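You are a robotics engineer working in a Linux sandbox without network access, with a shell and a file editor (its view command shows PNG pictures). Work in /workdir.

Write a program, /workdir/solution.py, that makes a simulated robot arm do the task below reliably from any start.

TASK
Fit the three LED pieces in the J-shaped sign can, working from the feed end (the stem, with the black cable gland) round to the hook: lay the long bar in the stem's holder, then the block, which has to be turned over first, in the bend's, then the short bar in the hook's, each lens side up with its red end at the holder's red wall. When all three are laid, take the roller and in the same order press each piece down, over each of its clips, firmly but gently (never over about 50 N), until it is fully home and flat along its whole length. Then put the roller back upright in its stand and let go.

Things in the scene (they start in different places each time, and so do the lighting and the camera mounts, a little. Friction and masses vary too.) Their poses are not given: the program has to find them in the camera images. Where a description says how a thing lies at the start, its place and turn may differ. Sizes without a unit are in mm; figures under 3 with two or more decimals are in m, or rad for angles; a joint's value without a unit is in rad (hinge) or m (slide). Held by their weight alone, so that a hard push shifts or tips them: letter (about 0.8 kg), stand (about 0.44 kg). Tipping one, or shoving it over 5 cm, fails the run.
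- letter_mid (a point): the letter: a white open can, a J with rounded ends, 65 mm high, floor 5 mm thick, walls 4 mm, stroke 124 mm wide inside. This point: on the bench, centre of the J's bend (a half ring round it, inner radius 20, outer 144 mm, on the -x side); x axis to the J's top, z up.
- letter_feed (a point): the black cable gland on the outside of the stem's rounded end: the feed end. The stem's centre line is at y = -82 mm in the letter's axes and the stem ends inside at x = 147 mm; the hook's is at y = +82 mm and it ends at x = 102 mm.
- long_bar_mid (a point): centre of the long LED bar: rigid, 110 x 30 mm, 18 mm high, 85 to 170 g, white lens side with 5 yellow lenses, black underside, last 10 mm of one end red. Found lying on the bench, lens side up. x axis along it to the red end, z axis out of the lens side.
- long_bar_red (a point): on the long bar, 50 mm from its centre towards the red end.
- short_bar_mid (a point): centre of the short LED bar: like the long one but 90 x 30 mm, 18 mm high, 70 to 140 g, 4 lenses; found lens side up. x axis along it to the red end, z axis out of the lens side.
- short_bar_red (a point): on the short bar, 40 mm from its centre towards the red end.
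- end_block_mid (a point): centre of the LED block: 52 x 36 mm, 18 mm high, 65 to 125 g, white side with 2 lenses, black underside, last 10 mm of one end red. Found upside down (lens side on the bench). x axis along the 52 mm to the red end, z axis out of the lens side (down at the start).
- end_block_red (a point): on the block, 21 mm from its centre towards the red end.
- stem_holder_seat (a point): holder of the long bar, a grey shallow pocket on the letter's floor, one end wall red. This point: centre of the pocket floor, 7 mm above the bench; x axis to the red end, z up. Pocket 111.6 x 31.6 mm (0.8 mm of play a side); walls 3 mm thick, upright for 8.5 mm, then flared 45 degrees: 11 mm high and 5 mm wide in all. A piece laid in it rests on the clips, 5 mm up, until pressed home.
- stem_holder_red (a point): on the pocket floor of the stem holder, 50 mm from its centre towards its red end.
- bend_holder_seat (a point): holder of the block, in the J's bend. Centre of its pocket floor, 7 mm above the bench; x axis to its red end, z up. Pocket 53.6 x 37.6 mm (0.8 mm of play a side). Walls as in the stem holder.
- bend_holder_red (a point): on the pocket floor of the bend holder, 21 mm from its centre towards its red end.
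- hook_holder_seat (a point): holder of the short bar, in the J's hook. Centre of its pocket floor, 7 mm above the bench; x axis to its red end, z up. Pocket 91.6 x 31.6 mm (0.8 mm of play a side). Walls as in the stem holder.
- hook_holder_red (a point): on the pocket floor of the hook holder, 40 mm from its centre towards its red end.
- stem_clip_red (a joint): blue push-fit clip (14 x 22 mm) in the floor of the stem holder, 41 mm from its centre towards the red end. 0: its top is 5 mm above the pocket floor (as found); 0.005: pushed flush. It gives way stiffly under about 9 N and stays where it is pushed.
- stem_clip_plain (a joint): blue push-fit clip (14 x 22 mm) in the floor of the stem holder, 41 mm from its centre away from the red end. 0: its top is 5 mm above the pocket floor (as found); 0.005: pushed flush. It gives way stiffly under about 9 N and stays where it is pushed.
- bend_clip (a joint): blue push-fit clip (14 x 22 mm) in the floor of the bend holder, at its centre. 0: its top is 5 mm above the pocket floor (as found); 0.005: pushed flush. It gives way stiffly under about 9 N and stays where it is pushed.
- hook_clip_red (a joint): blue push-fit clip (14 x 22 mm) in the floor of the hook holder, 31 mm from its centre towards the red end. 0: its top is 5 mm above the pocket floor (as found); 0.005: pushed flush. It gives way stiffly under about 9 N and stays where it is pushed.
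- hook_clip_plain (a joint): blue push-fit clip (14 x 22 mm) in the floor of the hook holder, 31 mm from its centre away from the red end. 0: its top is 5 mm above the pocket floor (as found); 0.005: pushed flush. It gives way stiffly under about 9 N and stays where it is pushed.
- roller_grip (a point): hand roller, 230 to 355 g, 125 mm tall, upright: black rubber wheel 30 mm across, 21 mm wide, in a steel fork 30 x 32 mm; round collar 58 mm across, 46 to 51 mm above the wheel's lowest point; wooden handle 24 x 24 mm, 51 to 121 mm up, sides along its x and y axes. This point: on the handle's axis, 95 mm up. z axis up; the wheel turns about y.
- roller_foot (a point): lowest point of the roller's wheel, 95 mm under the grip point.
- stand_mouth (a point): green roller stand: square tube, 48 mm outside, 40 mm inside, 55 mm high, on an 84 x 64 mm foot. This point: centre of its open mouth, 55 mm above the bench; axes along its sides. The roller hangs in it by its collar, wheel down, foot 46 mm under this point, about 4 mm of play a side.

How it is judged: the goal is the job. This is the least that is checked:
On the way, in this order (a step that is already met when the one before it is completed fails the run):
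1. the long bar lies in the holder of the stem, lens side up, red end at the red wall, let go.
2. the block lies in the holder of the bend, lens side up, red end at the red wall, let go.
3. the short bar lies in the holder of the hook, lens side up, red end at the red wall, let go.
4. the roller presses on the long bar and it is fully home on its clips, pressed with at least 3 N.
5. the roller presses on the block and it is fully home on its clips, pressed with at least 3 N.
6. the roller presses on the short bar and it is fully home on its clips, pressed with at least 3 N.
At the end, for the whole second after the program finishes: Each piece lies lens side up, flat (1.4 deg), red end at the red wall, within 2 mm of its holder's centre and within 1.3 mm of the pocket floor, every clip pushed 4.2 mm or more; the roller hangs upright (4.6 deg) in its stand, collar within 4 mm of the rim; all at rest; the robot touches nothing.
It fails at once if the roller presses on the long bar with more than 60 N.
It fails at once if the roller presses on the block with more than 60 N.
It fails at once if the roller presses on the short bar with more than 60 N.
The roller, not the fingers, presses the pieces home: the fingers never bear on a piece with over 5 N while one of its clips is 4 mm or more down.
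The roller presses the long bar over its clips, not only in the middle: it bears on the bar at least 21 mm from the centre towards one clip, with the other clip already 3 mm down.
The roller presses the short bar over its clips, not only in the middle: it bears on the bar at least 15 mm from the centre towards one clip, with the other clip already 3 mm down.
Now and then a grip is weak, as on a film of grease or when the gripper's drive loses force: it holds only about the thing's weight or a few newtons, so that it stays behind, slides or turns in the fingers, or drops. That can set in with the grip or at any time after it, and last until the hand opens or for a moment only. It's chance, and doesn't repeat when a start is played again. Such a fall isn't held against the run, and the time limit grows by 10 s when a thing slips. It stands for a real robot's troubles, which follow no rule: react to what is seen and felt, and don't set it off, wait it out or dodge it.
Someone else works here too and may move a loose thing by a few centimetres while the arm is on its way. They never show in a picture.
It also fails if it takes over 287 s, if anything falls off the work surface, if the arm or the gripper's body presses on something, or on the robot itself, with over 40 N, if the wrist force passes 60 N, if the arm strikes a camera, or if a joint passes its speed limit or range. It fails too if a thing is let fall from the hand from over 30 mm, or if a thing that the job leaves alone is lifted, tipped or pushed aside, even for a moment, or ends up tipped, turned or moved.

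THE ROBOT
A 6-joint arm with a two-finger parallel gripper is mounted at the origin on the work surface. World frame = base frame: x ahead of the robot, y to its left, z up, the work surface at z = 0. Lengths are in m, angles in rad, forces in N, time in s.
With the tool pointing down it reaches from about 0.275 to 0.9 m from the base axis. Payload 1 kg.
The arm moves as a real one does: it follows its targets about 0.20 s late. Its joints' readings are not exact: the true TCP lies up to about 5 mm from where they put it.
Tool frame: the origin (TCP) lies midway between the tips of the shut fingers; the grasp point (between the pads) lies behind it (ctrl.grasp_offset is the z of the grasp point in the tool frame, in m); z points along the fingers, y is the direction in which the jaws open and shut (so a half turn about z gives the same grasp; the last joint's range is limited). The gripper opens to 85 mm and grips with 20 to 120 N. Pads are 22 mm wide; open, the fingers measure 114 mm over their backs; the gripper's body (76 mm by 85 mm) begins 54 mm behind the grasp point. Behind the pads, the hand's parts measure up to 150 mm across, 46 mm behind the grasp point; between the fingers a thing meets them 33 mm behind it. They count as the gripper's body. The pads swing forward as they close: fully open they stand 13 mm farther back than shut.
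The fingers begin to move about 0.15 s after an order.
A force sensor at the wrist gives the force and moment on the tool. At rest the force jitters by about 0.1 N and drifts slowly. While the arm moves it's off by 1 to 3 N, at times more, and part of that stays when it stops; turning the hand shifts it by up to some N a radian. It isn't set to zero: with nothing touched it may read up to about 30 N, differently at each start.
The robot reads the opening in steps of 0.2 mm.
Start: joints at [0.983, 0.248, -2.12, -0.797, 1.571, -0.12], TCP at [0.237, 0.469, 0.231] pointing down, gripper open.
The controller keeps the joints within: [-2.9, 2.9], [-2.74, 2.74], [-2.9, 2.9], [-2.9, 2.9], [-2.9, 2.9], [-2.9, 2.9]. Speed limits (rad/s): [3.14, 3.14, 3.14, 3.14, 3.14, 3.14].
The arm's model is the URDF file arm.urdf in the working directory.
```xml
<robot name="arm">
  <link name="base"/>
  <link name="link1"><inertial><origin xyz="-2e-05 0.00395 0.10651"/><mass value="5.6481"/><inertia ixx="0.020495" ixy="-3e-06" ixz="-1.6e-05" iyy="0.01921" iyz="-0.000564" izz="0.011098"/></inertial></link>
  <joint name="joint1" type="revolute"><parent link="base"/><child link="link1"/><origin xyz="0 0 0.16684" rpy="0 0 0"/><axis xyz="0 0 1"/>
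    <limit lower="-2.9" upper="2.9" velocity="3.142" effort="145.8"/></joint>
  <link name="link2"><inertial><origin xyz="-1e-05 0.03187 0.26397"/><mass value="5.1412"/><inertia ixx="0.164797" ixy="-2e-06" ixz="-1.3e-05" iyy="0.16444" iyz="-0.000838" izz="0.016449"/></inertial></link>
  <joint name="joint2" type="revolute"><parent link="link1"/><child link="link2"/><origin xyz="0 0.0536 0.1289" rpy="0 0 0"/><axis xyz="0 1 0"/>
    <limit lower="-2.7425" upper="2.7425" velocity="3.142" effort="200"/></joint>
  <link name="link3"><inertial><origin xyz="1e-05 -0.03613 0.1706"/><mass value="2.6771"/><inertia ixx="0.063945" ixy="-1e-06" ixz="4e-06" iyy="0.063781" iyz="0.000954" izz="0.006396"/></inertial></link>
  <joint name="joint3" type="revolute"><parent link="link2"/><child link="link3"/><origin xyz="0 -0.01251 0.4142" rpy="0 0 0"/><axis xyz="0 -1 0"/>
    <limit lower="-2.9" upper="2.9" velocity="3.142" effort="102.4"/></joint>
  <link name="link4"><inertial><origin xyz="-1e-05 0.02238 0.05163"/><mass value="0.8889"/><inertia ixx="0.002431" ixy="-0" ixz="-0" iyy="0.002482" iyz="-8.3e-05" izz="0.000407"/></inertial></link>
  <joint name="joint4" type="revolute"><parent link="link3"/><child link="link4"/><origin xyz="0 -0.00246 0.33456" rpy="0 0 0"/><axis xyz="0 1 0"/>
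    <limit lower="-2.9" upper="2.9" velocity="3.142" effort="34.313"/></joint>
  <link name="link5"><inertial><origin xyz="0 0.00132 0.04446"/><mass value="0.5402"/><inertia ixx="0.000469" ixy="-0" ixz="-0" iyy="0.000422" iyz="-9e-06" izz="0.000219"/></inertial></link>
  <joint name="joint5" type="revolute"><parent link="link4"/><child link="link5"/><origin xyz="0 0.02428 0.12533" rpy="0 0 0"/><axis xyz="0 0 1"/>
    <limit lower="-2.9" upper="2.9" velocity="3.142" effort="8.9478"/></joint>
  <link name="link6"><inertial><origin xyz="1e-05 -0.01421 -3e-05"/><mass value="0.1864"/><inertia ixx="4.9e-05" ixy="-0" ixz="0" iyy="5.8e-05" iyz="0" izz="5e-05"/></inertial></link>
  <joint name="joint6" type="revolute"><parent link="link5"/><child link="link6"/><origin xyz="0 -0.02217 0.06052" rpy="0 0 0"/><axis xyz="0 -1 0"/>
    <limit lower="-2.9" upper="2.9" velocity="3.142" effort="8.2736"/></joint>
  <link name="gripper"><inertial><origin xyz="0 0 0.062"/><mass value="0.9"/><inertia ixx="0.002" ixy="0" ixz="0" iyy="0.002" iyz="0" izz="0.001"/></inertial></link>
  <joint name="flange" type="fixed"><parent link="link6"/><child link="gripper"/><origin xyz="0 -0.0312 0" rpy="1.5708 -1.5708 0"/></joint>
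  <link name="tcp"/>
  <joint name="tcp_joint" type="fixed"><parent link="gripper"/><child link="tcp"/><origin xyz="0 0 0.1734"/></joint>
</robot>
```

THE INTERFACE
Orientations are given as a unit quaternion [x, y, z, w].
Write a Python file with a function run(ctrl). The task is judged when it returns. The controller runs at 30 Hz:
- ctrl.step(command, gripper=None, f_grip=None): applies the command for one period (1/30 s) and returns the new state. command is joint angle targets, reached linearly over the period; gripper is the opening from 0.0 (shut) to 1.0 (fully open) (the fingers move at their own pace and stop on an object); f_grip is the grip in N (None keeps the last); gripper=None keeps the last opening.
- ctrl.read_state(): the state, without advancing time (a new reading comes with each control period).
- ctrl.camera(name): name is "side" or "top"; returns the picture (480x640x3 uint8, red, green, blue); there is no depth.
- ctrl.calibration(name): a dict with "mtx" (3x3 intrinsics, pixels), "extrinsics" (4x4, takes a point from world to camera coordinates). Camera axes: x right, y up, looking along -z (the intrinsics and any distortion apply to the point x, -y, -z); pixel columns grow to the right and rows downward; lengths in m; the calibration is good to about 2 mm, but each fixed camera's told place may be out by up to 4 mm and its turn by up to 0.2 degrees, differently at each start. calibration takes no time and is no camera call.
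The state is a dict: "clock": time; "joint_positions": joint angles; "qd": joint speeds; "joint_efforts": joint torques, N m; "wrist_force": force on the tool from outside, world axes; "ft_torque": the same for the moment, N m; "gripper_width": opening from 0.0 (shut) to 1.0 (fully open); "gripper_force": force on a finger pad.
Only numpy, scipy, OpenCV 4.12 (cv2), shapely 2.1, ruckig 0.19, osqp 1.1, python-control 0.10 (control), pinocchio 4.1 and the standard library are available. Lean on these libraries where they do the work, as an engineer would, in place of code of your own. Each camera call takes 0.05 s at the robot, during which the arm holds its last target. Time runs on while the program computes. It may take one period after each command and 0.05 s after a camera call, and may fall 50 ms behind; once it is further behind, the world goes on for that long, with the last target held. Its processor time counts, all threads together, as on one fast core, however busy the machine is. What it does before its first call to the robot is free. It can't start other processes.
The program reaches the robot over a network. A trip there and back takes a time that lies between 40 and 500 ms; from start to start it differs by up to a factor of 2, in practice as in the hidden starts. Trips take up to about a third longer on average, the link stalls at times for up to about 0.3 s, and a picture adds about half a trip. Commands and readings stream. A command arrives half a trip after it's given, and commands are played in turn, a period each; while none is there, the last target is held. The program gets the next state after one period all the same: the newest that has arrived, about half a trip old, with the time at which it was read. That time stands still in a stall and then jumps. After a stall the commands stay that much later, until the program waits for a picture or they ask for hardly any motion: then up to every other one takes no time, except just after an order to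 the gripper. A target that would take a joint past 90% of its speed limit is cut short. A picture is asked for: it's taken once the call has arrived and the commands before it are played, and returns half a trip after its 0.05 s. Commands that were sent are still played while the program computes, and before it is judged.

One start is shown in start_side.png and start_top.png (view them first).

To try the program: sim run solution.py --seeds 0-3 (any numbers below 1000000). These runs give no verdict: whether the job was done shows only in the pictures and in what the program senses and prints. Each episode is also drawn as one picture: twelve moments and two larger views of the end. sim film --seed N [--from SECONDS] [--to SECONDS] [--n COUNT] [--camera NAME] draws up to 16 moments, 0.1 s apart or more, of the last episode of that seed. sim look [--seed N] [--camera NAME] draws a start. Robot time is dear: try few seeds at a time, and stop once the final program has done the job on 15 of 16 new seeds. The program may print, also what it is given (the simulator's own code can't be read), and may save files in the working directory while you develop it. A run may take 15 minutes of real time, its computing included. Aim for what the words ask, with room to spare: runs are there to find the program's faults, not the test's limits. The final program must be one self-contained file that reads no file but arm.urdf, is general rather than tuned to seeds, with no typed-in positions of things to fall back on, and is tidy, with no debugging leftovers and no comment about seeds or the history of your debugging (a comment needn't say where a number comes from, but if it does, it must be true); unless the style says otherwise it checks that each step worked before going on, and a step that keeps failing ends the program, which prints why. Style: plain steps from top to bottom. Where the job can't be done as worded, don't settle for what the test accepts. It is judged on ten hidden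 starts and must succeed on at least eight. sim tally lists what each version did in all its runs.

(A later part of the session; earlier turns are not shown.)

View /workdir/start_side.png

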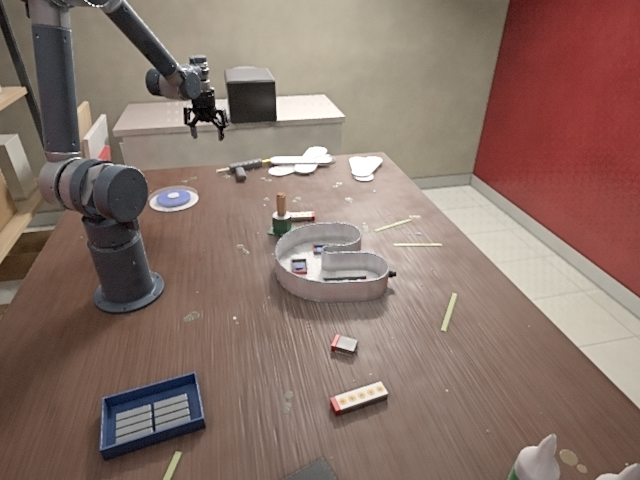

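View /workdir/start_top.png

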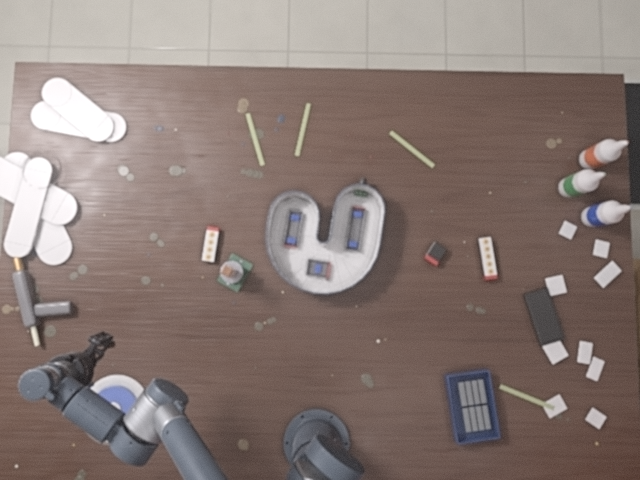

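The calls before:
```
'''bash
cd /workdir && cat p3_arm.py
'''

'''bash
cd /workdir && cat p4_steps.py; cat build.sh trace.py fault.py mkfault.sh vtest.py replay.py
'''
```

```text
# ---------------------------------------------------------------- moving

PERIOD = 1 / 30
FULL_OPENING = 85 * MM
LEAST_STIFFNESS = 2.5 / MM       # of the arm when it pushes down; it can be four times that
DELAY = 0.30                     # from a command to the reading that shows it
SENSOR_BACK = 0.21               # from the TCP to the point about which the wrist moment is read
JOINT_LOW = np.array([-2.85, -2.7, -2.8, -2.2, -2.85, -2.85])
JOINT_HIGH = np.array([2.85, 2.7, -0.6, 2.2, 2.85, 2.85])


class Slipping(Retry):
    """The grip has gone weak."""


def corrected(tool, error):
    """A tool pose as the arm reads it, given as the camera sees it.

    `error` holds a shift (x, y, z), a turn about the base and a turn about the tool's axis.
    """
    return pose(error[:3], error[3] * UP) @ tool @ pose(turn=error[4] * UP)


def uncorrected(tool, error):
    return np.linalg.inv(pose(error[:3], error[3] * UP)) @ tool @ pose(turn=-error[4] * UP)


class Arm:
    """Takes tool poses in the top camera's idea of the world and corrects them by `error`."""

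    def __init__(self, ctrl):
        self.model = pin.buildModelFromUrdf("arm.urdf")
        self.data = self.model.createData()
        self.tcp = self.model.getFrameId("tcp")
        self.ctrl = ctrl
        self.state = ctrl.read_state()
        self.target = np.array(self.state["joint_positions"])
        self.error = np.zeros(5)
        self.error_cov = np.diag([5 * MM, 5 * MM, 0.004, 0.003]) ** 2    # of all but the height
        self.opening = FULL_OPENING
        self.grip_force = 0.0
        self.held_width = None
        self.wary = False            # whether a weak grip interrupts the motion
        self.rest_wrench = np.zeros(6)

    def forward(self, joints):
        pin.framesForwardKinematics(self.model, self.data, joints)
        return self.data.oMf[self.tcp].homogeneous

    def inverse(self, tool, joints):
        for _ in range(30):
            now = self.forward(joints)
            error = np.r_[tool[:3, 3] - now[:3, 3], pin.log3(tool[:3, :3] @ now[:3, :3].T)]
            if np.abs(error).max() < 1e-6:
                return joints
            jacobian = pin.computeFrameJacobian(self.model, self.data, joints, self.tcp,
                                                pin.LOCAL_WORLD_ALIGNED)
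            step = np.linalg.lstsq(jacobian, error, rcond=None)[0]
            joints = joints + step * min(1, 0.5 / np.abs(step).max())
        return None

    def joints_for(self, tool, spare=0.0):
        """Elbow-up joint angles for a tool pose, or None if there are none within the limits."""
        tool = corrected(tool, self.error)
        bearing = np.arctan2(tool[1, 3], tool[0, 3]) - 0.1
        joints = self.inverse(tool, np.array([bearing, 0.45, -2.2, -1.08, np.pi / 2, bearing - yaw_of(tool)]))
        if joints is None:
            return None
        joints[5] = (joints[5] + np.pi) % (2 * np.pi) - np.pi
        within = np.all(joints > JOINT_LOW + spare) and np.all(joints < JOINT_HIGH - spare)
        return joints if within and self.wrist(joints)[:, 2].min() > 60 * MM else None

    def wrist(self, joints):
        """Points that enclose the wrist's links."""
        self.forward(joints)
        cube = corners([-65 * MM] * 3, [65 * MM] * 3)
        return np.vstack([self.data.oMi[joint].translation + cube for joint in (4, 6)])

    def tool_at(self, joints):
        return uncorrected(self.forward(joints), self.error)

    @property
    def tool(self):
        return self.tool_at(self.target)

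    @property
    def height(self):
        return self.tool_at(self.state["joint_positions"])[2, 3]

    @property
    def wrench(self):
        """Force and moment at the wrist, over what was read when the arm last settled."""
        return np.r_[self.state["wrist_force"], self.state["ft_torque"]] - self.rest_wrench

    @property
    def grip_is_weak(self):
        return self.state["gripper_force"] < 0.88 * self.grip_force

    @property
    def width(self):
        return self.state["gripper_width"] * FULL_OPENING

    def step(self, joints=None, **gripper):
        self.target = self.target if joints is None else joints
        self.state = self.ctrl.step(self.target, **gripper)
        TRACE_STEP(self)
        if self.held_width is None:
            return
        if self.width < self.held_width - 5 * MM:
            self.held_width = None
            raise Retry("it slipped out of the fingers")
        if self.wary and self.grip_is_weak:
            self.wary = False
            raise Slipping("the grip went weak")

    def path(self, start, end):
        """Joint angles as a function of progress: round the base, height and reach changing evenly."""
        places = [self.forward(joints)[:3, 3] for joints in (start, end)]
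        polar = np.array([(np.hypot(x, y), np.arctan2(y, x), z) for x, y, z in places])

        def at(progress):
            joints = start + progress * (end - start)
            reach, bearing, z = polar[0] + progress * (polar[1] - polar[0])
            tool = self.forward(joints)
            tool[:3, 3] = reach * np.cos(bearing), reach * np.sin(bearing), z
            solved = self.inverse(tool, joints)
            return joints if solved is None else solved

        return at, np.linalg.norm(places[1] - places[0])

    def move(self, tool):
        end = self.joints_for(tool)
        if end is None:
            raise Failed("a pose is out of the arm's reach")
        at, distance = self.path(self.target, end)
        scale = max(distance / 0.45, np.abs(end - self.target).max() / 1.8, 1e-3)
        request, timing = ruckig.InputParameter(1), ruckig.Trajectory(1)
        request.current_position, request.target_position = [0.0], [scale]
        gentle = self.held_width is not None and self.grip_is_weak
        request.max_velocity, request.max_acceleration, request.max_jerk = [1.0], [0.8 if gentle else 2.5], [12.0]
        ruckig.Ruckig(1).calculate(request, timing)
        for time in np.arange(PERIOD, timing.duration + PERIOD, PERIOD):
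            self.step(at(timing.at_time(min(time, timing.duration))[0][0] / scale))

    def move_to_height(self, z):
        self.move(at_height(self.tool, z))

    def settle(self):
        """Wait until the arm has reached its target, and zero the wrist sensor there."""
        readings = []
        for _ in range(60):
            self.step()
            if np.abs(self.state["joint_positions"] - self.target).max() < 0.002:
                readings.append(self.wrench)
                if len(readings) == 5:
                    break
        self.rest_wrench += np.mean(readings[-3:] or [self.wrench], 0)

    def push_down(self, lowest, speed, force, dwell=0.0, yielding=False):
        """Sink until `force` has been felt for `dwell` seconds; give the height, or None at `lowest`.

        The target moves on only with fresh readings and never leads them by much, so the delay
        and the stalls of the link add little force. A yielding arm also drifts with any
        sideways force, so that slopes can guide what it holds.
        """
        tool, clock, pushed = self.tool, None, 0.0
        for _ in range(int(((tool[2, 3] - lowest) / speed * 2 + 5) / PERIOD)):
            felt, height = self.wrench[:3], self.height
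            if height < lowest:
                return None
            if self.state["clock"] != clock:
                clock = self.state["clock"]
                if felt[2] < force:
                    lead = speed * DELAY + max(felt[2], 0) / LEAST_STIFFNESS
                    tool[2, 3], pushed = min(tool[2, 3], max(tool[2, 3] - speed * PERIOD, height - lead)), 0.0
                elif pushed >= dwell:
                    break
                else:
                    pushed += PERIOD
                if yielding and felt[2] > 1.5:
                    tool[:2, 3] += np.clip(felt[:2], -5, 5) * 0.5 * MM * PERIOD
            self.step(self.inverse(corrected(tool, self.error), self.target))
        TRACE("  contact z %.2f" % (self.height * 1e3), np.round(self.wrench, 2).tolist())
        return self.height

    def contact_point(self, depth):
        """Where (x, y in tool axes) the wrist feels a contact that lies this far beyond the TCP."""
        force, moment = self.wrench.reshape(2, 3) @ self.tool[:3, :3]
        lever = SENSOR_BACK + depth
        return np.array([lever * force[0] - moment[1], lever * force[1] + moment[0]]) / min(force[2], -1)

    def relax(self):
        """Take the present pose as the target, so that the arm stops pushing."""
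        self.step(np.array(self.state["joint_positions"]))

    def set_opening(self, opening):
        self.opening, self.held_width = min(opening, FULL_OPENING), None
        self.step(gripper=self.opening / FULL_OPENING)

    def wait_for_fingers(self):
        """Wait until fresh readings show the fingers at rest."""
        widths, start = {}, self.state["clock"]
        for _ in range(90):
            self.step()
            widths[self.state["clock"]] = self.width
            if self.state["clock"] > start + 0.55 and np.ptp(list(widths.values())[-4:]) < 0.3 * MM:
                return

    def grip(self, width, force):
        self.grip_force = force
        self.step(gripper=0.0, f_grip=force)
        self.wait_for_fingers()
        TRACE("  grip width %.1f force %.1f" % (self.width * 1e3, self.state["gripper_force"]))
        if abs(self.width - width + MM) > 3 * MM or self.grip_is_weak:
            self.let_go(self.opening)
            raise Retry("the fingers did not close on it squarely and firmly")
        self.held_width = self.opening = self.width

    def let_go(self, opening):
        self.set_opening(opening)
        self.wait_for_fingers()


# ---------------------------------------------------------------- planning

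def set_back(opening):
    """How far the fingertips stand behind the TCP; their links swing on an arc."""
    return 57.2 * MM - np.sqrt((57.5 * MM) ** 2 - (opening / 2 - 5.5 * MM) ** 2)


def hand_parts(opening):
    """Points on the two fingers and on the gripper's body, in tool axes."""
    back, gap = set_back(opening) / MM, opening / 2 / MM
    depth = np.r_[np.arange(0, 120, 3.0) + back]
    stations = np.array([0, 37, 45, 57]) + back
    outer = np.interp(depth, [*stations, 90], [gap + 14.5, gap + 14.5, gap + 32, gap + 33, max(68, gap + 33)])
    breadth = np.interp(depth, stations, [11, 13, 15, 20])
    finger = np.vstack([np.c_[side * breadth, y, -depth] for side in (-1, 1) for y in (outer, 0 * depth + gap)])
    body = np.array([(x, y, -d) for x in (-38, 38) for y in (-43, 43) for d in range(72, 230, 6)])
    return [finger * MM, finger * (MM, -MM, MM), body * MM]


def lowest_point(tool, opening):
    return min(carry(tool, part)[:, 2].min() for part in hand_parts(opening))


def obstacles(scene, but=None):
    """Outlines and heights of everything on the bench but one piece, or "stand"."""
    things = [(placed(scene.letter, LETTER_WALL | GLAND), LETTER_HEIGHT + 3 * MM)]
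    for piece in PIECES:
        top = CLIP_TOP + PIECE_HEIGHT if piece in scene.laid else HOLDER_TOP
        things.append((holder_outline(piece, scene.letter), top + MM))
    for piece, frame in scene.loose.items():
        if piece is not but:
            box = carry(frame, piece.box)
            things.append((footprint(box), box[:, 2].max() + 3 * MM))
    if but != "stand":
        centre = shapely.Point(scene.stand[:2, 3])
        things += [(footprint(carry(scene.stand, STAND_FOOT)), 10 * MM),
                   (centre.buffer(34 * MM), STAND_HEIGHT + 8 * MM),
                   (centre.buffer(19 * MM), HANGING_FOOT + ROLLER_HEIGHT + 4 * MM)]
    return things


def clearance(arm, joints, parts, things, headroom=0.0):
    """The least sideways gap between the things and those parts of the hand that are below them."""
    tool = arm.tool_at(joints)
    gap = 1.0
    for points in [carry(tool, part) for part in parts] + [arm.wrist(joints)]:
        for outline, height in things:
            low = points[points[:, 2] < height + headroom]
            if len(low):
                gap = min(gap, footprint(low).distance(outline))
    return gap


def travel(arm, scene, goal, load=None, but=None):
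    """Go to a tool pose at the lowest height that clears everything on the way."""
    parts = hand_parts(max(arm.opening, arm.width)) + ([] if load is None else [load])
    things, start = obstacles(scene, but), arm.tool
    for height in (0.06, 0.11, 0.14, 0.175, 0.21, 0.25):
        ends = [at_height(tool, max(tool[2, 3], height)) for tool in (start, goal)]
        joints = [arm.joints_for(tool) for tool in ends]
        if joints[0] is None or joints[1] is None:
            continue
        at, distance = arm.path(*joints)
        stations = np.linspace(0, 1, 8 + int(distance / 0.04))
        if all(clearance(arm, at(s), parts, things, 12 * MM) > 30 * MM for s in stations):
            break
    if ends[0][2, 3] > start[2, 3]:
        arm.move(ends[0])
    arm.move(ends[1])
    if ends[1][2, 3] > goal[2, 3]:
        arm.move(goal)


def pointing_down(position, yaw):
    return flat(*position, yaw) @ pose(turn=(np.pi, 0, 0))


@dataclass
class Grip:
    tool: np.ndarray             # with the fingers shut on the piece
    in_hand: np.ndarray          # the piece's pose in tool axes
    width: float
    opening: float
    after: np.ndarray            # how the piece is to lie when let go, but for its place and yaw
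    room: float = 0.0            # the error of place that the approach allows


def turns_to_go(piece, frame):
    """How far a piece is from lying lens side up: a rank that each quarter turn must lower."""
    red_up, _, lens_up = frame[2, :3].round()
    if lens_up:
        return 0 if lens_up > 0 else 3
    if piece is BLOCK:
        return 4 if red_up else 1
    return {1: 1, 0: 2, -1: 4}[red_up]


def possible_grips(piece, frame, margins, plain=False):
    """Ways to take a piece, the more natural first: from above, or slanted for a quarter turn."""
    half, box = piece.half, carry(frame, piece.box)
    support, height = box[:, 2].min(), np.ptp(box[:, 2])
    level_axes = np.argsort(np.abs(frame[2, :3]))[:2]
    styles = [(1, 0, 0), (-1, 0, 0), (0, 0, 0)]
    if not plain:
        styles += [(0, slide, roll) for roll in (0, 0.2, -0.2) for slide in (0, 0.3, -0.3, 0.6, -0.6)][1:]
    for (slant, slide, roll), margin, (across, along), sign in itertools.product(
            styles, margins, itertools.permutations(level_axes), (1, -1)):
        width, jaw = 2 * half[across], sign * frame[:3, across]
        if width > 60 * MM:
            continue
        upright = pointing_down(frame[:3, 3], np.arctan2(jaw[1], jaw[0]) + np.pi / 2)
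        if slant:
            aside, above = slant * max(half[along] - 20 * MM, 13 * MM - half[along]), max(2 * MM, height - 28 * MM)
        else:
            aside, above = slide * half[along], max(8.5 * MM, height - 20 * MM)
        square = upright @ pose((aside, 0, 0), (0, -slant * np.pi / 4, 0)) @ pose((0, 0, set_back(width)))
        square = shifted(square, (support + above - lowest_point(square, width)) * UP)
        yield Grip(square @ pose(turn=(roll, 0, 0)), np.linalg.inv(square) @ frame, width,
                   min(width + 2 * margin, FULL_OPENING), turned(frame, slant * np.pi / 2 * jaw),
                   margin - 15 * MM * abs(roll))


def tool_in_holder(scene, piece, in_hand):
    return scene.letter @ piece.laid @ np.linalg.inv(in_hand)


def makes_progress(arm, scene, piece, frame, grip):
    """Whether a grip lets the arm lay the piece in its holder, or turn it nearer to lens side up."""
    if turns_to_go(piece, frame):
        return turns_to_go(piece, grip.after) < turns_to_go(piece, frame)
    if turns_to_go(piece, grip.after) or abs(grip.width - piece.width) > MM:
        return False
    joints = arm.joints_for(tool_in_holder(scene, piece, grip.in_hand))
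    return joints is not None and abs(joints[5]) < 2.2      # leaves room to turn it for the camera


def on_bench(piece, frame):
    return carry(frame, piece.box)[:, 2].min() < MM


def feels_for_bench(piece, frame, grip):
    """Whether the open fingers first reach down past the piece and touch the bench."""
    return on_bench(piece, frame) and frame[2, 3] < 10 * MM and grip.tool[2, 2] < -0.99


def best_grip(arm, scene, piece, frame, grips, wanted, spare=0.03):
    """The first of the grips with the wanted room round the fingers, else the roomiest, or None."""
    things, best = obstacles(scene, piece), None
    for grip in grips:
        deepest = grip.tool
        if feels_for_bench(piece, frame, grip):
            deepest = shifted(deepest, -lowest_point(deepest, grip.opening) * UP)
        joints = arm.joints_for(deepest, spare) if best is None or grip.room > best.room else None
        if joints is None:
            continue
        parts = hand_parts(grip.opening)
        grip.room = min(grip.room, clearance(arm, joints, parts, things))
        if clearance(arm, joints, parts, [(scene.clutter, 15 * MM)]) < 5 * MM:
            grip.room -= 5 * MM
        if grip.room >= wanted:
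            return grip
        if best is None or grip.room > best.room + 0.5 * MM:
            best = grip
    return best


def choose_grip(arm, scene, piece):
    """A grip, and whether it makes progress; if not, it serves to bring the piece into the open."""
    frame = scene.loose[piece]
    wanted = 12 * MM if piece is LONG_BAR else 9 * MM
    grips = list(possible_grips(piece, frame, (wanted + MM, 8 * MM, 6 * MM, 4 * MM)))
    useful = best_grip(arm, scene, piece, frame,
                       (grip for grip in grips if makes_progress(arm, scene, piece, frame, grip)), wanted)
    if useful is not None and useful.room >= 0.65 * wanted:
        return useful, True
    other = best_grip(arm, scene, piece, frame, (grip for grip in grips if lies_alike(grip.after, frame)), wanted)
    if useful is not None and useful.room > MM and (other is None or other.room < useful.room + 2 * MM):
        return useful, True
    if other is None or other.room <= 0:
        raise Failed(f"there is no room for the fingers round the {piece.name}")
    return other, False


def open_spots(scene, piece):
    """Places (x, y) on the bench with room for a piece and no glare, the nearest first."""
    outlines = [outline for outline, _ in obstacles(scene, piece)]
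    taken = shapely.union_all(outlines + [scene.clutter, placed(scene.letter, LETTER_OUTSIDE)])
    spots = np.array([(reach * np.cos(bearing), reach * np.sin(bearing))
                      for reach in np.arange(0.44, 0.67, 0.03) for bearing in np.arange(-0.9, 0.91, 0.06)])
    free = np.minimum(shapely.distance(taken, shapely.points(spots)), piece.length / 2 + 70 * MM)
    light = sample(scene.background[..., 2], scene.top.project(np.c_[spots, np.zeros(len(spots))]))
    glare = np.maximum(light - np.median(light) - 12, 0)
    cost = np.linalg.norm(spots - scene.loose[piece][:2, 3], axis=1) - 8 * free + 6 * MM * glare
    return spots[np.argsort(cost)[:40]]


def viewing_poses(arm, scene, piece, grip):
    """Two slanted poses, low over the open bench, in which the top camera sees the held lenses."""
    tool, things = tool_in_holder(scene, piece, grip.in_hand), obstacles(scene, piece)
    parts = hand_parts(grip.width) + [carry(grip.in_hand, piece.box)]
    spots = open_spots(scene, piece)
    for few, height in ((10, 0.06), (20, 0.085), (40, 0.11), (40, 0.18)):
        for spot, spin in itertools.product(spots[:few], (0, 0.4, -0.4, 0.8, -0.8)):
            above = turned(tool, spin * UP)
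            above[:3, 3] = *spot, height
            sight = scene.top.centre - above[:3, 3]
            sight /= np.linalg.norm(sight)
            facing = pose(turn=np.cross(UP, sight))[:3, :3]
            axis = facing @ turned(scene.letter, spin * UP)[:3, 0]
            views = [turned(turned(above, np.cross(UP, sight)), slant * axis) for slant in (0.7, 0, -0.7)]
            joints = [arm.joints_for(view, 0.05) for view in views]
            if not all(angles is not None and clearance(arm, angles, parts, things, 10 * MM) > 20 * MM
                       for angles in joints) or abs(joints[0][5] - joints[2][5]) > 2:
                continue
            wrists = np.vstack([arm.wrist(angles)[:8].mean(0) for angles in joints[::2]])
            if np.linalg.norm(np.cross(wrists - above[:3, 3], sight), axis=1).min() > 0.13:
                return views[0], views[2]
    raise Failed(f"there is no room to show the {piece.name} to the camera")


def free_place(arm, scene, piece, grip):
    """A pose on the open bench in which to put the piece down and from which work can go on."""
    things = obstacles(scene, piece) + [(scene.clutter, 15 * MM)]
    parts = hand_parts(grip.opening) + [carry(grip.in_hand, piece.box)]
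    yaws = sorted(np.arange(-6, 6) * np.pi / 6, key=abs)
    for spot, yaw in itertools.product(open_spots(scene, piece), yaws):
        frame = resting(piece, turned(grip.after, yaw * UP))
        frame[:2, 3] = spot
        joints = arm.joints_for(frame @ np.linalg.inv(grip.in_hand), 0.1)
        if joints is None or clearance(arm, joints, parts, things) < 20 * MM:
            continue
        onward = (grip for grip in possible_grips(piece, frame, [12 * MM], plain=True)
                  if makes_progress(arm, scene, piece, frame, grip))
        onward = best_grip(arm, scene, piece, frame, onward, 12 * MM, spare=0.15)
        if onward is not None and onward.room >= 12 * MM:
            return frame
    raise Failed(f"there is no free place on the bench for the {piece.name}")
```

```text
# ---------------------------------------------------------------- laying the pieces

PIECE_GRIP_FORCE = 40
ROLLER_GRIP_FORCE = 90
FEELING_SPEED = 9 * MM
TOUCH_FORCE = 2.5
PRESS_FORCE = 18                 # the least that is held; the arm's delay adds some 5 N
ROLL_OUT = 4 * MM                # under load the arm gives way so that the wheel rolls outward
CARRIED_FOOT = LETTER_HEIGHT + 25 * MM       # height of the roller's wheel on the way


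def stand_back(arm, scene, toward=None):
    """Draw the hand in near the base, where the arm hides nothing from the cameras."""
    tool = arm.tool
    x, y = tool[:2, 3] if toward is None else (tool[:2, 3] + toward[:2, 3]) / 2
    bearing = np.arctan2(y, x)
    spin = np.clip(arm.target[5], -2.4, 2.4)
    goal = pointing_down((0.29 * np.cos(bearing), 0.29 * np.sin(bearing), 0.23), bearing - 0.14 - spin)
    if scene.stand is None:
        arm.move(goal)
    else:
        travel(arm, scene, goal)
    arm.settle()


def pick_up(arm, scene, piece, grip):
    frame = scene.loose[piece]
    box = carry(frame, piece.box)
    tips = lowest_point(grip.tool, grip.opening) - grip.tool[2, 3]      # relative to the TCP
    over = box[:, 2].max() - tips
    arm.set_opening(grip.opening)
    travel(arm, scene, at_height(grip.tool, over + 55 * MM), but=piece)
    arm.settle()
    if scene.has_moved(box, carry(arm.tool, np.vstack(hand_parts(grip.opening)))):
        raise Retry("it is no longer where it was seen")

    arm.move_to_height(over + (5 if on_bench(piece, frame) else 14) * MM)
    arm.settle()
    if feels_for_bench(piece, frame, grip):
        touch = arm.push_down(-tips - 9 * MM, FEELING_SPEED, TOUCH_FORCE)
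        if touch is None or touch + tips > 9 * MM:
            raise Retry("the fingers did not come down on the bench beside it")
        arm.error[2] += touch + tips
        TRACE("  dz %.2f at" % (arm.error[2] * 1e3), np.round(frame[:2, 3], 3))
    elif arm.push_down(grip.tool[2, 3] + 3 * MM, FEELING_SPEED, TOUCH_FORCE) is not None:
        raise Retry("the fingers came down on something")
    arm.move(grip.tool)
    arm.grip(grip.width, PIECE_GRIP_FORCE)


def put_on_bench(arm, scene, piece, grip, place):
    tool = place @ np.linalg.inv(grip.in_hand)
    travel(arm, scene, shifted(tool, 16 * MM * UP), carry(grip.in_hand, piece.box), but=piece)
    scene.loose[piece] = place
    arm.settle()
    arm.push_down(tool[2, 3] - 12 * MM, 7 * MM, TOUCH_FORCE)
    TRACE("  put down, expected %.1f" % (tool[2, 3] * 1e3))
    arm.relax()
    arm.let_go(grip.opening)


def locate_in_hand(arm, camera, piece, grip, readings, images):
    """Fit the arm's error and the piece's pose in the hand to two pictures of the held piece.

    Updates the arm's error and gives that pose, or None if the piece is not recognised.
    """
    def error(x):
        """x: changes of the arm's error (4); the piece's slide (2) and turn on the pads."""
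        return arm.error + np.insert(x[:4], 2, 0)

    def in_hand(x):
        picked_at = uncorrected(corrected(grip.tool, arm.error), error(x))
        missed_by = (grip.tool[:3, 3] - picked_at[:3, 3]) @ grip.tool[:3, 0]
        return pose((missed_by + x[4], 0, x[5]), (0, x[6], 0)) @ grip.in_hand

    def points(x, reading, marks):
        return carry(uncorrected(reading, error(x)) @ in_hand(x), marks)

    # Search coarsely: the lenses must fall on lens-like spots and the red end on red.
    marks = piece.lenses, [(piece.length / 2 - RED_LENGTH / 2, 0, PIECE_HEIGHT / 2)]
    maps = [(np.clip(lensness(image) / 8, 0, 1), np.clip(blur(redness(image), 1.2) / 70, 0, 1))
            for image in images]
    shifts = np.array(list(itertools.product(*[np.arange(-21, 21.1, 1.5) * MM] * 2, [0.0])))
    trials = []
    for sink, turn in itertools.product(np.arange(-8, 9, 4) * MM, np.arange(-3, 4) * 0.08):
        x = np.array([0, 0, 0, 0, 0, sink, turn])
        score = sum(sample(feature, camera.project(points(x, reading, mark) + shifts[:, None])).sum(1)
                    for reading, features in zip(readings, maps) for feature, mark in zip(features, marks))
        trials.append((score.max() - abs(sink) / (20 * MM) - abs(turn), x, shifts[score.argmax()]))
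    _, x, shift = max(trials, key=lambda trial: trial[0])

    # Then fit the lenses that each view shows whole. On a bar the fingers cut into some.
    whole = (np.abs(carry(grip.in_hand, piece.lenses)[:, 0]) > 20 * MM) | (piece is BLOCK)
    matches = []
    for reading, image in zip(readings, images):
        seen = lens_pixels(image)
        gaps = np.linalg.norm(camera.project(points(x, reading, piece.lenses) + shift)[:, None] - seen, axis=2)
        shown = whole & (gaps.min(1) < 1.8)
        matches.append((reading, piece.lenses[shown], seen[gaps.argmin(1)[shown]]))
    counts = [len(lenses) for _, lenses, _ in matches]
    red = max(sample(features[1], camera.project(points(x, reading, marks[1]) + shift))[0]
              for reading, features in zip(readings, maps))
    TRACE("  show", counts, round(red, 2), np.round(x * 1e3), np.round(shift * 1e3, 1))
    if red < 0.5 or min(counts) < 1 or sum(counts) < piece.lens_count - 2:
        return None
    trust = np.linalg.cholesky(np.linalg.inv(arm.error_cov + np.diag([MM, MM, 0, 0]) ** 2)).T
    spread = np.array([2 * MM, 3 * MM, 0.02 if piece is BLOCK else 0.05])
    pixel_noise = 0.3

    def misfit(x):
        pixels = [camera.project(points(x, reading, lenses)) - seen for reading, lenses, seen in matches]
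        return np.r_[np.vstack(pixels).ravel() / pixel_noise, trust @ x[:4], x[4:] / spread]

    fit = least_squares(misfit, x, x_scale=[MM, MM, 0.002, 0.002, MM, MM, 0.01])
    TRACE("  fit", np.round(fit.x * 1e3, 1), "res", np.round(fit.fun[:-7] * 0.3, 2))
    if np.abs(fit.fun[:-7]).max() > 4:
        return None
    if abs(fit.x[5]) < 3.5 * MM:     # touch gave the depth in the fingers better than this
        fit.x[5] = 0
    result = in_hand(fit.x)
    arm.error, arm.error_cov = error(fit.x), np.linalg.inv(fit.jac.T @ fit.jac)[:4, :4]
    TRACE("  error", np.round(arm.error * 1e3, 1), "sd", np.round(np.sqrt(arm.error_cov.diagonal()) * 1e3, 1))
    return result


def feel_way_in(arm, goal, start, centre, half, slack, speed):
    """Lower what is held to a tool pose, stepping away from wherever it catches on the mouth.

    The part that goes in is a box with this `centre` and `half` size, in tool axes.
    """
    tool = shifted(goal, start * UP)
    for _ in range(7):
        arm.move(tool)
        arm.settle()
        touch = height = arm.push_down(goal[2, 3] - 8 * MM, speed, TOUCH_FORCE)
        if touch is None:
            return False
        on_top = touch > goal[2, 3] + slack + 2.6 * MM      # too high for a slope to guide it
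        if touch > goal[2, 3] + slack:
            height = arm.push_down(goal[2, 3] + slack - 0.7 * MM, 3 * MM, 5 if on_top else 7,
                                   dwell=0.1 if on_top else 0.8, yielding=not on_top) or arm.height
        caught = (arm.contact_point(centre[2] + half[2]) - centre[:2]) / half[:2]
        TRACE("  feel %.2f %.2f" % ((touch - goal[2, 3]) * 1e3, (height - goal[2, 3]) * 1e3), "at", np.round((np.linalg.inv(goal) @ arm.tool_at(arm.state["joint_positions"]))[:2, 3] * 1e3, 1), "caught", np.round(caught, 2))
        arm.relax()
        if height < goal[2, 3] + slack:
            return True
        away = -np.sign(caught) * (np.abs(caught) > 0.7 * min(np.abs(caught).max(), 1))
        arm.move_to_height(touch + 3 * MM)
        tool = at_height(tool, touch + 3 * MM)
        tool[:2, 3] += goal[:2, :2] @ away * (3 if on_top else 1.5) * MM
    return False


def put_in_holder(arm, scene, piece, grip, views, by_feel):
    """Lay the held piece on its clips and let go; False if it is still in the hand.

    With `by_feel` it goes on even if the camera does not recognise the piece in the hand.
    """
    readings, images = [], []
    for view in sorted(views, key=lambda view: -abs(arm.joints_for(view)[0])):
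        if readings:
            arm.move(view)
        else:
            travel(arm, scene, view, carry(grip.in_hand, piece.box), but=piece)
        arm.settle()
        readings.append(arm.forward(arm.state["joint_positions"]))
        images.append(scene.picture())
    TRACE_SAVE("show", dict(tools=[uncorrected(r, arm.error) for r in readings], readings=readings, images=images, in_hand=grip.in_hand, piece=piece.name, tool=grip.tool, cov=arm.error_cov, error=arm.error))
    in_hand = locate_in_hand(arm, scene.top, piece, grip, readings, images)
    if in_hand is None and not by_feel:
        return False
    grip.in_hand = in_hand = grip.in_hand if in_hand is None else in_hand
    tool = tool_in_holder(scene, piece, in_hand)
    if (lowest_point(tool, grip.width) < HOLDER_TOP + 0.5 * MM or tool[2, 2] > -np.cos(0.25)
            or arm.grip_is_weak or arm.joints_for(tool) is None):
        return False

    travel(arm, scene, at_height(tool, 0.10), carry(in_hand, piece.box), but=piece)
    if scene.has_moved(scene.letter_box()):
        return False
    if not feel_way_in(arm, tool, 10 * MM, in_hand[:3, 3], piece.half, 2 * MM, 4 * MM):
        arm.move_to_height(0.11)
        return False
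    arm.let_go(grip.width + 12 * MM)
    scene.loose[piece] = scene.letter @ piece.laid
    return True


def lay(arm, scene, piece):
    """Look, then do the next thing the piece needs, until it is seen lying in its holder."""
    troubles, put_back = 0, False
    for _ in range(14):
        try:
            scene.look()
            lenses = scene.lenses_in_holder(piece)
            if lenses is not None:
                del scene.loose[piece]
                scene.laid[piece] = lenses
                scene.remember_letter()
                print(f"The {piece.name} lies in its holder.")
                return
            scene.find_stand()
            if piece not in scene.find_loose():
                raise Retry("it is not to be seen")

            grip, useful = choose_grip(arm, scene, piece)
            TRACE("grip", piece.name, useful, "room %.1f open %.0f" % (grip.room * 1e3, grip.opening * 1e3), np.round(grip.tool[:3, 2], 2), np.round(arm.joints_for(grip.tool), 2))
            if useful and not turns_to_go(piece, scene.loose[piece]):
                views = viewing_poses(arm, scene, piece, grip)
                pick_up(arm, scene, piece, grip)
                if not put_in_holder(arm, scene, piece, grip, views, by_feel=put_back):
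                    put_back = True
                    put_on_bench(arm, scene, piece, grip, free_place(arm, scene, piece, grip))
                    raise Retry("it could not be brought into its holder, so it was put down")
            else:
                place = free_place(arm, scene, piece, grip)
                pick_up(arm, scene, piece, grip)
                put_on_bench(arm, scene, piece, grip, place)
        except Retry as trouble:
            print(f"Laying the {piece.name}: {trouble}.")
            troubles += 1
            if troubles == 7:
                break
        stand_back(arm, scene, scene.loose[piece] if scene.stand is not None else None)
    raise Failed(f"the {piece.name} could not be laid in its holder")


# ---------------------------------------------------------------- pressing them home

@dataclass
class Hold:
    """How the roller sits in the hand."""
    gripped: np.ndarray          # its foot's pose in tool axes after a fresh grip
    slid: float = 0.0            # how far it is known to have slid down since
    doubt: float = 0.0           # how much further it may have slid

    @property
    def foot(self):
        return shifted(self.gripped, self.slid * UP)

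    @property
    def carrying_height(self):
        return CARRIED_FOOT + self.foot[2, 3] + self.doubt


def take_roller(arm, scene):
    """Grip the roller in its stand."""
    stand_back(arm, scene, scene.stand)
    scene.look()
    scene.find_stand()
    foot = scene.stand @ pose(HANGING_FOOT * UP)
    height = HANGING_FOOT + ROLLER_GRIP + arm.ctrl.grasp_offset
    # The jaws close along the wheel's way, so that the pads keep it from rolling aside.
    tools = [pointing_down((*foot[:2, 3], height), yaw_of(foot) + side * np.pi / 2) for side in (1, -1)]
    tools = [tool for tool in tools if arm.joints_for(tool, 0.1) is not None]
    if not tools:
        raise Failed("the roller is out of reach")
    tool = min(tools, key=lambda tool: abs(arm.joints_for(tool)[5]))

    top = HANGING_FOOT + ROLLER_HEIGHT
    arm.set_opening(HANDLE_WIDTH + 36 * MM)
    travel(arm, scene, at_height(tool, top + 35 * MM))
    arm.settle()
    if scene.has_moved(carry(foot, np.vstack([FORK, HANDLE]))):
        raise Retry("the roller is no longer where it was seen")
    arm.move_to_height(top + 3 * MM)
    arm.settle()
    if arm.push_down(top - 8 * MM, FEELING_SPEED, TOUCH_FORCE) is not None:
        raise Retry("a finger came down on the roller's handle")
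    arm.move(tool)
    arm.grip(HANDLE_WIDTH, ROLLER_GRIP_FORCE)
    return Hold(np.linalg.inv(tool) @ foot)


def roller_at(arm, scene, hold, x, y, z):
    """The tool pose that puts the roller's foot at a point of the letter, its wheel along the bars."""
    tools = [scene.letter @ flat(x, y, z, yaw) @ np.linalg.inv(hold.foot) for yaw in (0, np.pi)]
    reachable = [(abs(joints[5] - arm.target[5]), i) for i, joints in enumerate(map(arm.joints_for, tools))
                 if joints is not None]
    if not reachable:
        raise Failed("the letter is out of the roller's reach")
    return tools[min(reachable)[1]]


def look_from_bend(arm, scene, hold):
    """Look with the roller held over the bend, from where the arm hides neither bars nor stand."""
    arm.move_to_height(hold.carrying_height)
    arm.move(roller_at(arm, scene, hold, -100 * MM, 0, CARRIED_FOOT + hold.doubt))
    scene.look()


def press(arm, tool, reach):
    """Press down firmly at a tool pose; give how far above it the roller came to rest."""
    arm.settle()
    height = arm.push_down(tool[2, 3] - reach, 7 * MM, PRESS_FORCE, dwell=0.4)
    TRACE("  press", None if height is None else round((height - tool[2, 3]) * 1e3, 2), np.round((arm.tool_at(arm.state["joint_positions"]) - tool)[:2, 3] * 1e3, 1))
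    if height is None or arm.wrench[2] < PRESS_FORCE:
        raise Retry("the roller gave way in the fingers")
    return height - tool[2, 3]


def press_home(arm, scene, hold, waiting):
    """Press the waiting pieces home in turn, and strike each off the list once it is."""
    look_from_bend(arm, scene, hold)

    # A press on the letter's bare floor is the gauge for the heights of the pieces.
    floor = roller_at(arm, scene, hold, -68 * MM, -75 * MM, FLOOR_TOP)
    arm.move(at_height(floor, arm.tool[2, 3]))
    arm.move(shifted(floor, (25 * MM + hold.doubt) * UP))
    gauge = press(arm, floor, 12 * MM)
    hold.slid, hold.doubt = hold.slid + gauge, 0.0
    if arm.grip_is_weak or not -5 * MM < hold.slid < 15 * MM:
        raise Retry("the roller has slid in the fingers")
    arm.wary = True
    clear = hold.foot[2, 3] + CLIP_TOP + PIECE_HEIGHT + 6 * MM
    arm.move_to_height(clear)

    for piece in PIECES:
        if piece not in waiting:
            if piece is BLOCK:       # the way to the hook leads round the bend
                arm.move(at_height(roller_at(arm, scene, hold, *piece.seat[:2], 0), clear))
            continue
        heights = {}
        # A bar tips while its first clip goes down, so that clip gets a second press.
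        for clip in piece.clips + piece.clips[:-1]:
            x, y, _ = carry(piece.laid, (clip, 0, 0))
            home = roller_at(arm, scene, hold, x - ROLL_OUT, y, POCKET_FLOOR + PIECE_HEIGHT)
            arm.move(at_height(home, clear))
            heights[clip] = press(arm, home, 6 * MM)
            if heights[clip] < -2.5 * MM:
                raise Retry("the roller has slid in the fingers")
            arm.move_to_height(clear)
        if max(heights.values()) > 1.3 * MM:
            raise Retry(f"the {piece.name} did not go fully home")
        waiting.remove(piece)
        print(f"The {piece.name} is pressed home.")


def return_roller(arm, scene, hold):
    seen = scene.stand
    look_from_bend(arm, scene, hold)
    scene.find_stand(with_roller=False)
    if np.linalg.norm(scene.stand[:3, 3] - seen[:3, 3]) < 3 * MM:
        scene.stand = seen
    elif scene.stand[:3, 0] @ seen[:3, 0] < 0:
        scene.stand = turned(scene.stand, np.pi * UP)
    tool = scene.stand @ pose(HANGING_FOOT * UP) @ np.linalg.inv(hold.foot)
    arm.move(at_height(tool, arm.tool[2, 3]))
    if scene.has_moved(carry(scene.stand, np.vstack([STAND_FOOT, STAND_TUBE]))):
        raise Retry("the stand is no longer where it was seen")

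    arm.wary = False                 # from here on a sliding roller only sinks into its stand
    fork = hold.foot[:3, 3] - 23 * MM * UP, np.array([16, 15, 15]) * MM
    if not feel_way_in(arm, tool, 56 * MM + hold.doubt, *fork, 15 * MM + hold.doubt / 2, FEELING_SPEED):
        raise Retry("the roller does not go into its stand")
    arm.let_go(HANDLE_WIDTH + 30 * MM)
    arm.move_to_height(HANGING_FOOT + ROLLER_HEIGHT + 20 * MM)


def renew_roller_grip(arm, hold):
    """Stand the roller on what is under it, open the hand a little and grip it afresh.

    The fingertips feel for the collar, which tells the right height for the new grip.
    """
    arm.relax()
    arm.move_to_height(arm.tool[2, 3] + 2 * MM)
    arm.settle()
    arm.push_down(COLLAR_TOP - 5 * MM, FEELING_SPEED, TOUCH_FORCE)
    arm.relax()
    for play in (5 * MM, 8 * MM, 12 * MM):
        arm.let_go(HANDLE_WIDTH + play)
        arm.move_to_height(arm.tool[2, 3] + MM)
        arm.settle()
        collar = arm.push_down(COLLAR_TOP - 5 * MM, 7 * MM, TOUCH_FORCE)
        if collar is None:
            break
        arm.move_to_height(collar - COLLAR_TOP + hold.gripped[2, 3])
        try:
            arm.grip(HANDLE_WIDTH, ROLLER_GRIP_FORCE)
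        except Retry:
            continue
        hold.slid = hold.doubt = 0.0
        return
    raise Failed("the roller could not be gripped afresh")


def use_roller(arm, scene, hold, waiting):
    """Press the waiting pieces home and hang the roller up, mending the grip after any trouble."""
    for attempt in range(7):
        try:
            arm.wary = not arm.grip_is_weak
            if waiting and attempt < 5:
                press_home(arm, scene, hold, waiting)
            return return_roller(arm, scene, hold)
        except Retry as trouble:
            arm.wary = False
            if arm.held_width is None:
                raise
            print(f"Pressing: {trouble}.")
            arm.settle()
            slipped = isinstance(trouble, Slipping)
            if slipped:
                hold.doubt = 35 * MM
            low = arm.height - hold.foot[2, 3] < 45 * MM
            if low and (arm.grip_is_weak or not slipped):
                renew_roller_grip(arm, hold)
    raise Failed("the roller could not be put back in its stand")


def press_all(arm, scene):
    waiting = list(PIECES)
    for _ in range(4):
        try:
            use_roller(arm, scene, take_roller(arm, scene), waiting)
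            if waiting:
                break
            return
        except Retry as trouble:
            print(f"Pressing: {trouble}.")
    raise Failed(f"the {waiting[0].name} could not be pressed home" if waiting else "the roller was lost")


def check_result(arm, scene):
    stand_back(arm, scene)
    scene.look()
    scene.find_stand()
    for piece in PIECES:
        if scene.lenses_in_holder(piece) is None:
            raise Failed(f"the {piece.name} no longer lies true in its holder")


def run(ctrl):
    arm, scene = Arm(ctrl), Scene(ctrl)
    TRACE_INIT(arm, scene)
    try:
        for piece in PIECES:
            lay(arm, scene, piece)
        press_all(arm, scene)
        check_result(arm, scene)
        print("Done: the pieces are home and the roller is back in its stand.")
    except (Failed, Retry) as reason:
        print(f"Stopped: {reason}.")
    TRACE_END()
cat p1_head.py p2_vision.py p3_arm.py p4_steps.py > /tmp/all.py
cat /tmp/all.py trace.py > dev.py
grep -v TRACE /tmp/all.py > solution.py

import pickle as _pk, os as _os
_T={'log':[],'n':0}
def TRACE_INIT(arm,scene):
    _T.update(arm=arm,log=[],n=0); E=scene.ctrl.calibration('top')['extrinsics']; _T['tag']='%05d'%(int(abs(E[0,3])*1e7)%100000)
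    _T['dir']='runs/'+_T['tag']; _os.makedirs(_T['dir'],exist_ok=True); print('tag',_T['tag'])
    for f in _os.listdir(_T['dir']): _os.remove(_T['dir']+'/'+f)
    _T['txt']=open(_T['dir']+'/log.txt','w',buffering=1); _T['bin']=open(_T['dir']+'/steps.bin','wb',buffering=0)
    _pk.dump({n:scene.ctrl.calibration(n) for n in ('top','side')},open(_T['dir']+'/cal.pkl','wb'))
    pic=scene.picture
    def picture(name='top'):
        im=pic(name); np.save('%s/%06.1f_%s.npy'%(_T['dir'],arm.state['clock'],name),im.astype(np.uint8)); return im
    scene.picture=picture
def TRACE(*a):
    if 'txt' in _T: _T['txt'].write('%6.1f '%_T['arm'].state['clock']+' '.join(map(str,a))+'\n')
_print=print
def print(*a):
    if 'txt' in _T: TRACE('##',*a); _print('%.1f'%_T['arm'].state['clock'],*a)
    else: _print(*a)
def TRACE_STEP(arm):
    s=arm.state
    w=arm.held_width is not None and arm.grip_is_weak
    if w!=_T.get('weak',False): TRACE('!! weak grip' if w else '!! weak over', round(s['gripper_force'],1)); _T['weak']=w
    if 'bin' in _T: _T['bin'].write(np.r_[s['clock'],arm.forward(np.array(s['joint_positions']))[:3,3],s['wrist_force'],s['ft_torque'],s['gripper_width'],s['gripper_force'],s['joint_positions']].tobytes())
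def TRACE_SAVE(name,d):
    d=dict(d); d['images']=[i.astype(np.uint8) for i in d.get('images',[])]
    _pk.dump(d,open('%s/%06.1f_%s.pkl'%(_T['dir'],_T['arm'].state['clock'],name),'wb'))
def TRACE_END(): pass

# fault injection (development only)
_orig_press=press; _orig_pih=put_in_holder; _orig_fwi=feel_way_in; _F={'n':0,'done':set()}
MODE='__MODE__'
def press(arm,tool,reach):
    _F['n']+=1
    r=_orig_press(arm,tool,reach)
    if 'renew' in MODE and _F['n']==3: raise Retry('INJECTED')
    return r
def put_in_holder(arm,scene,piece,grip,views,by_feel):
    if 'side' in MODE and piece is LONG_BAR and 'side' not in _F['done']:
        _F['done'].add('side'); t=tool_in_holder(scene,piece,grip.in_hand); t[:3,3]=views[0][:3,3]; travel(arm,scene,t)
        t=turned(t,1.05*scene.letter[:3,0]*np.sign(t[1,3])*-1); arm.move(t); arm.move_to_height(0.033); arm.let_go(0.06); arm.move_to_height(.08); raise Retry('INJECTED side')
    _F['piece']=piece
    return _orig_pih(arm,scene,piece,grip,views,by_feel)
def feel_way_in(arm,goal,start,centre,half,slack,speed):
    p=_F.get('piece')
    if 'drop' in MODE and p not in _F['done'] and p is not LONG_BAR:
        _F['done'].add(p); arm.move(turned(shifted(goal,(0.006,0.006,0.02)),0.15*UP)); arm.let_go(0.05); raise Retry('INJECTED drop')
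    if 'off' in MODE: goal=shifted(goal,(0.004,-0.0045,0) if slack<0.005 else (0.005,0.005,0))
    return _orig_fwi(arm,goal,start,centre,half,slack,speed)
(cat dev.py; sed "s/__MODE__/$1/" fault.py) > devf.py
import pickle,sys,time
src=open('p1_head.py').read()+open('p2_vision.py').read()
exec(src)
TRACE=print
cv2.setNumThreads(1)
class C:
    def __init__(s,d): s.d=d
    def calibration(s,n): return s.d[n+'_cal']
    def camera(s,n): return s.d[n]
ims=[]
for k in range(16):
    d=pickle.load(open(f'data/s{k}.pkl','rb')); sc=Scene(C(d)); print('--',k)
    t=time.time(); sc.look(); t1=time.time(); sc.find_stand(); t2=time.time(); f=sc.find_loose(); print('times %.2f %.2f %.2f'%(t1-t,t2-t1,time.time()-t2),
      'gaps',[round(1e3*footprint(carry(T,p.box)).distance(placed(sc.letter,LETTER_OUTSIDE))) for p,T in f.items()])
    for p in (LONG_BAR,SHORT_BAR):
        T=f[p]; xs=np.arange(-70,70,.2)*MM; G=sc.image[...,1]
        prof=np.mean([sample(G,sc.top.project(carry(T,np.c_[xs,xs*0+y,xs*0+.009]))) for y in (-.009,.009)],0)
        hi=np.median(prof[abs(xs)<.03]); e=[]
        for x0,sg in ((-p.length/2,-1),(p.length/2-.01,1)):
            k=abs(xs-x0)<.006; lo=prof[k].min(); e.append(x0+sg*(np.clip((prof[k]-lo)/(hi-lo),0,1).sum()*.2e-3-.006))
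        L=carry(np.linalg.inv(T),sc.top.on_plane(lens_pixels(sc.image),.018)); n=L[np.linalg.norm(p.lenses[:,None]-L,axis=2).argmin(1)]
        print('   lens-white',np.round((n[:,0]-p.lenses[:,0]-(np.mean(e)+.005))*1e3,1),'white len',round((e[1]-e[0])*1e3,1),'centre',round(np.mean(e)*1e3,1))
    F=4; im=cv2.resize(d['top'][:,:,::-1],None,fx=F,fy=F,interpolation=cv2.INTER_CUBIC)
    def draw(P,c): cv2.polylines(im,[((sc.top.project(P)+.5)*F-.5).round().astype(np.int32)],True,c,1)
    for p,T in f.items():
        for l in piece_layers(p):
            for c,o,n in l:
                if (T[:3,:3]@n)[2]>.7: draw(carry(T,o),(0,255,0))
    for l in stand_layers(True):
        for c,o,n in l:
            if n[2]>.7: draw(carry(sc.stand,o),(0,255,255))
    r=shapely.get_coordinates(placed(sc.letter,LETTER_OUTSIDE)); draw(np.c_[r,r[:,0]*0+.065],(255,0,255))
    for g in shapely.get_parts(sc.clutter): r=shapely.get_coordinates(g); draw(np.c_[r,r[:,0]*0],(0,0,255))
    u,v=(sc.top.project(sc.stand[:3,3])*F).astype(int); ims.append(cv2.resize(im[v-110:v+110,u-110:u+110],None,fx=1.6,fy=1.6))
cv2.imwrite('/tmp/m0.png',np.vstack([np.hstack(ims[4*j:4*j+4]) for j in range(4)]))
import sys,glob,pickle,dev
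from dev import *
dev.TRACE=print
d=sys.argv[1]; cal=pickle.load(open(d+'/cal.pkl','rb'))
class C:
    def calibration(s,n): return cal[n]
    def camera(s,n): return np.load(sorted(glob.glob('%s/%06.1f_%s.npy'%(d,s.t,n)))[0])
c=C(); sc=Scene(c); c.t=0; sc.look(); sc.find_stand(); sc.find_loose()
for t in sys.argv[2:]:
    if t[0]=='L':
        p=PIECES[int(t[1])]; sc.laid[p]=sc.lenses_in_holder(p); del sc.loose[p]; sc.remember_letter(); continue
    c.t=float(t); print('--',t); sc.look(); sc.find_stand(); sc.find_loose()
```

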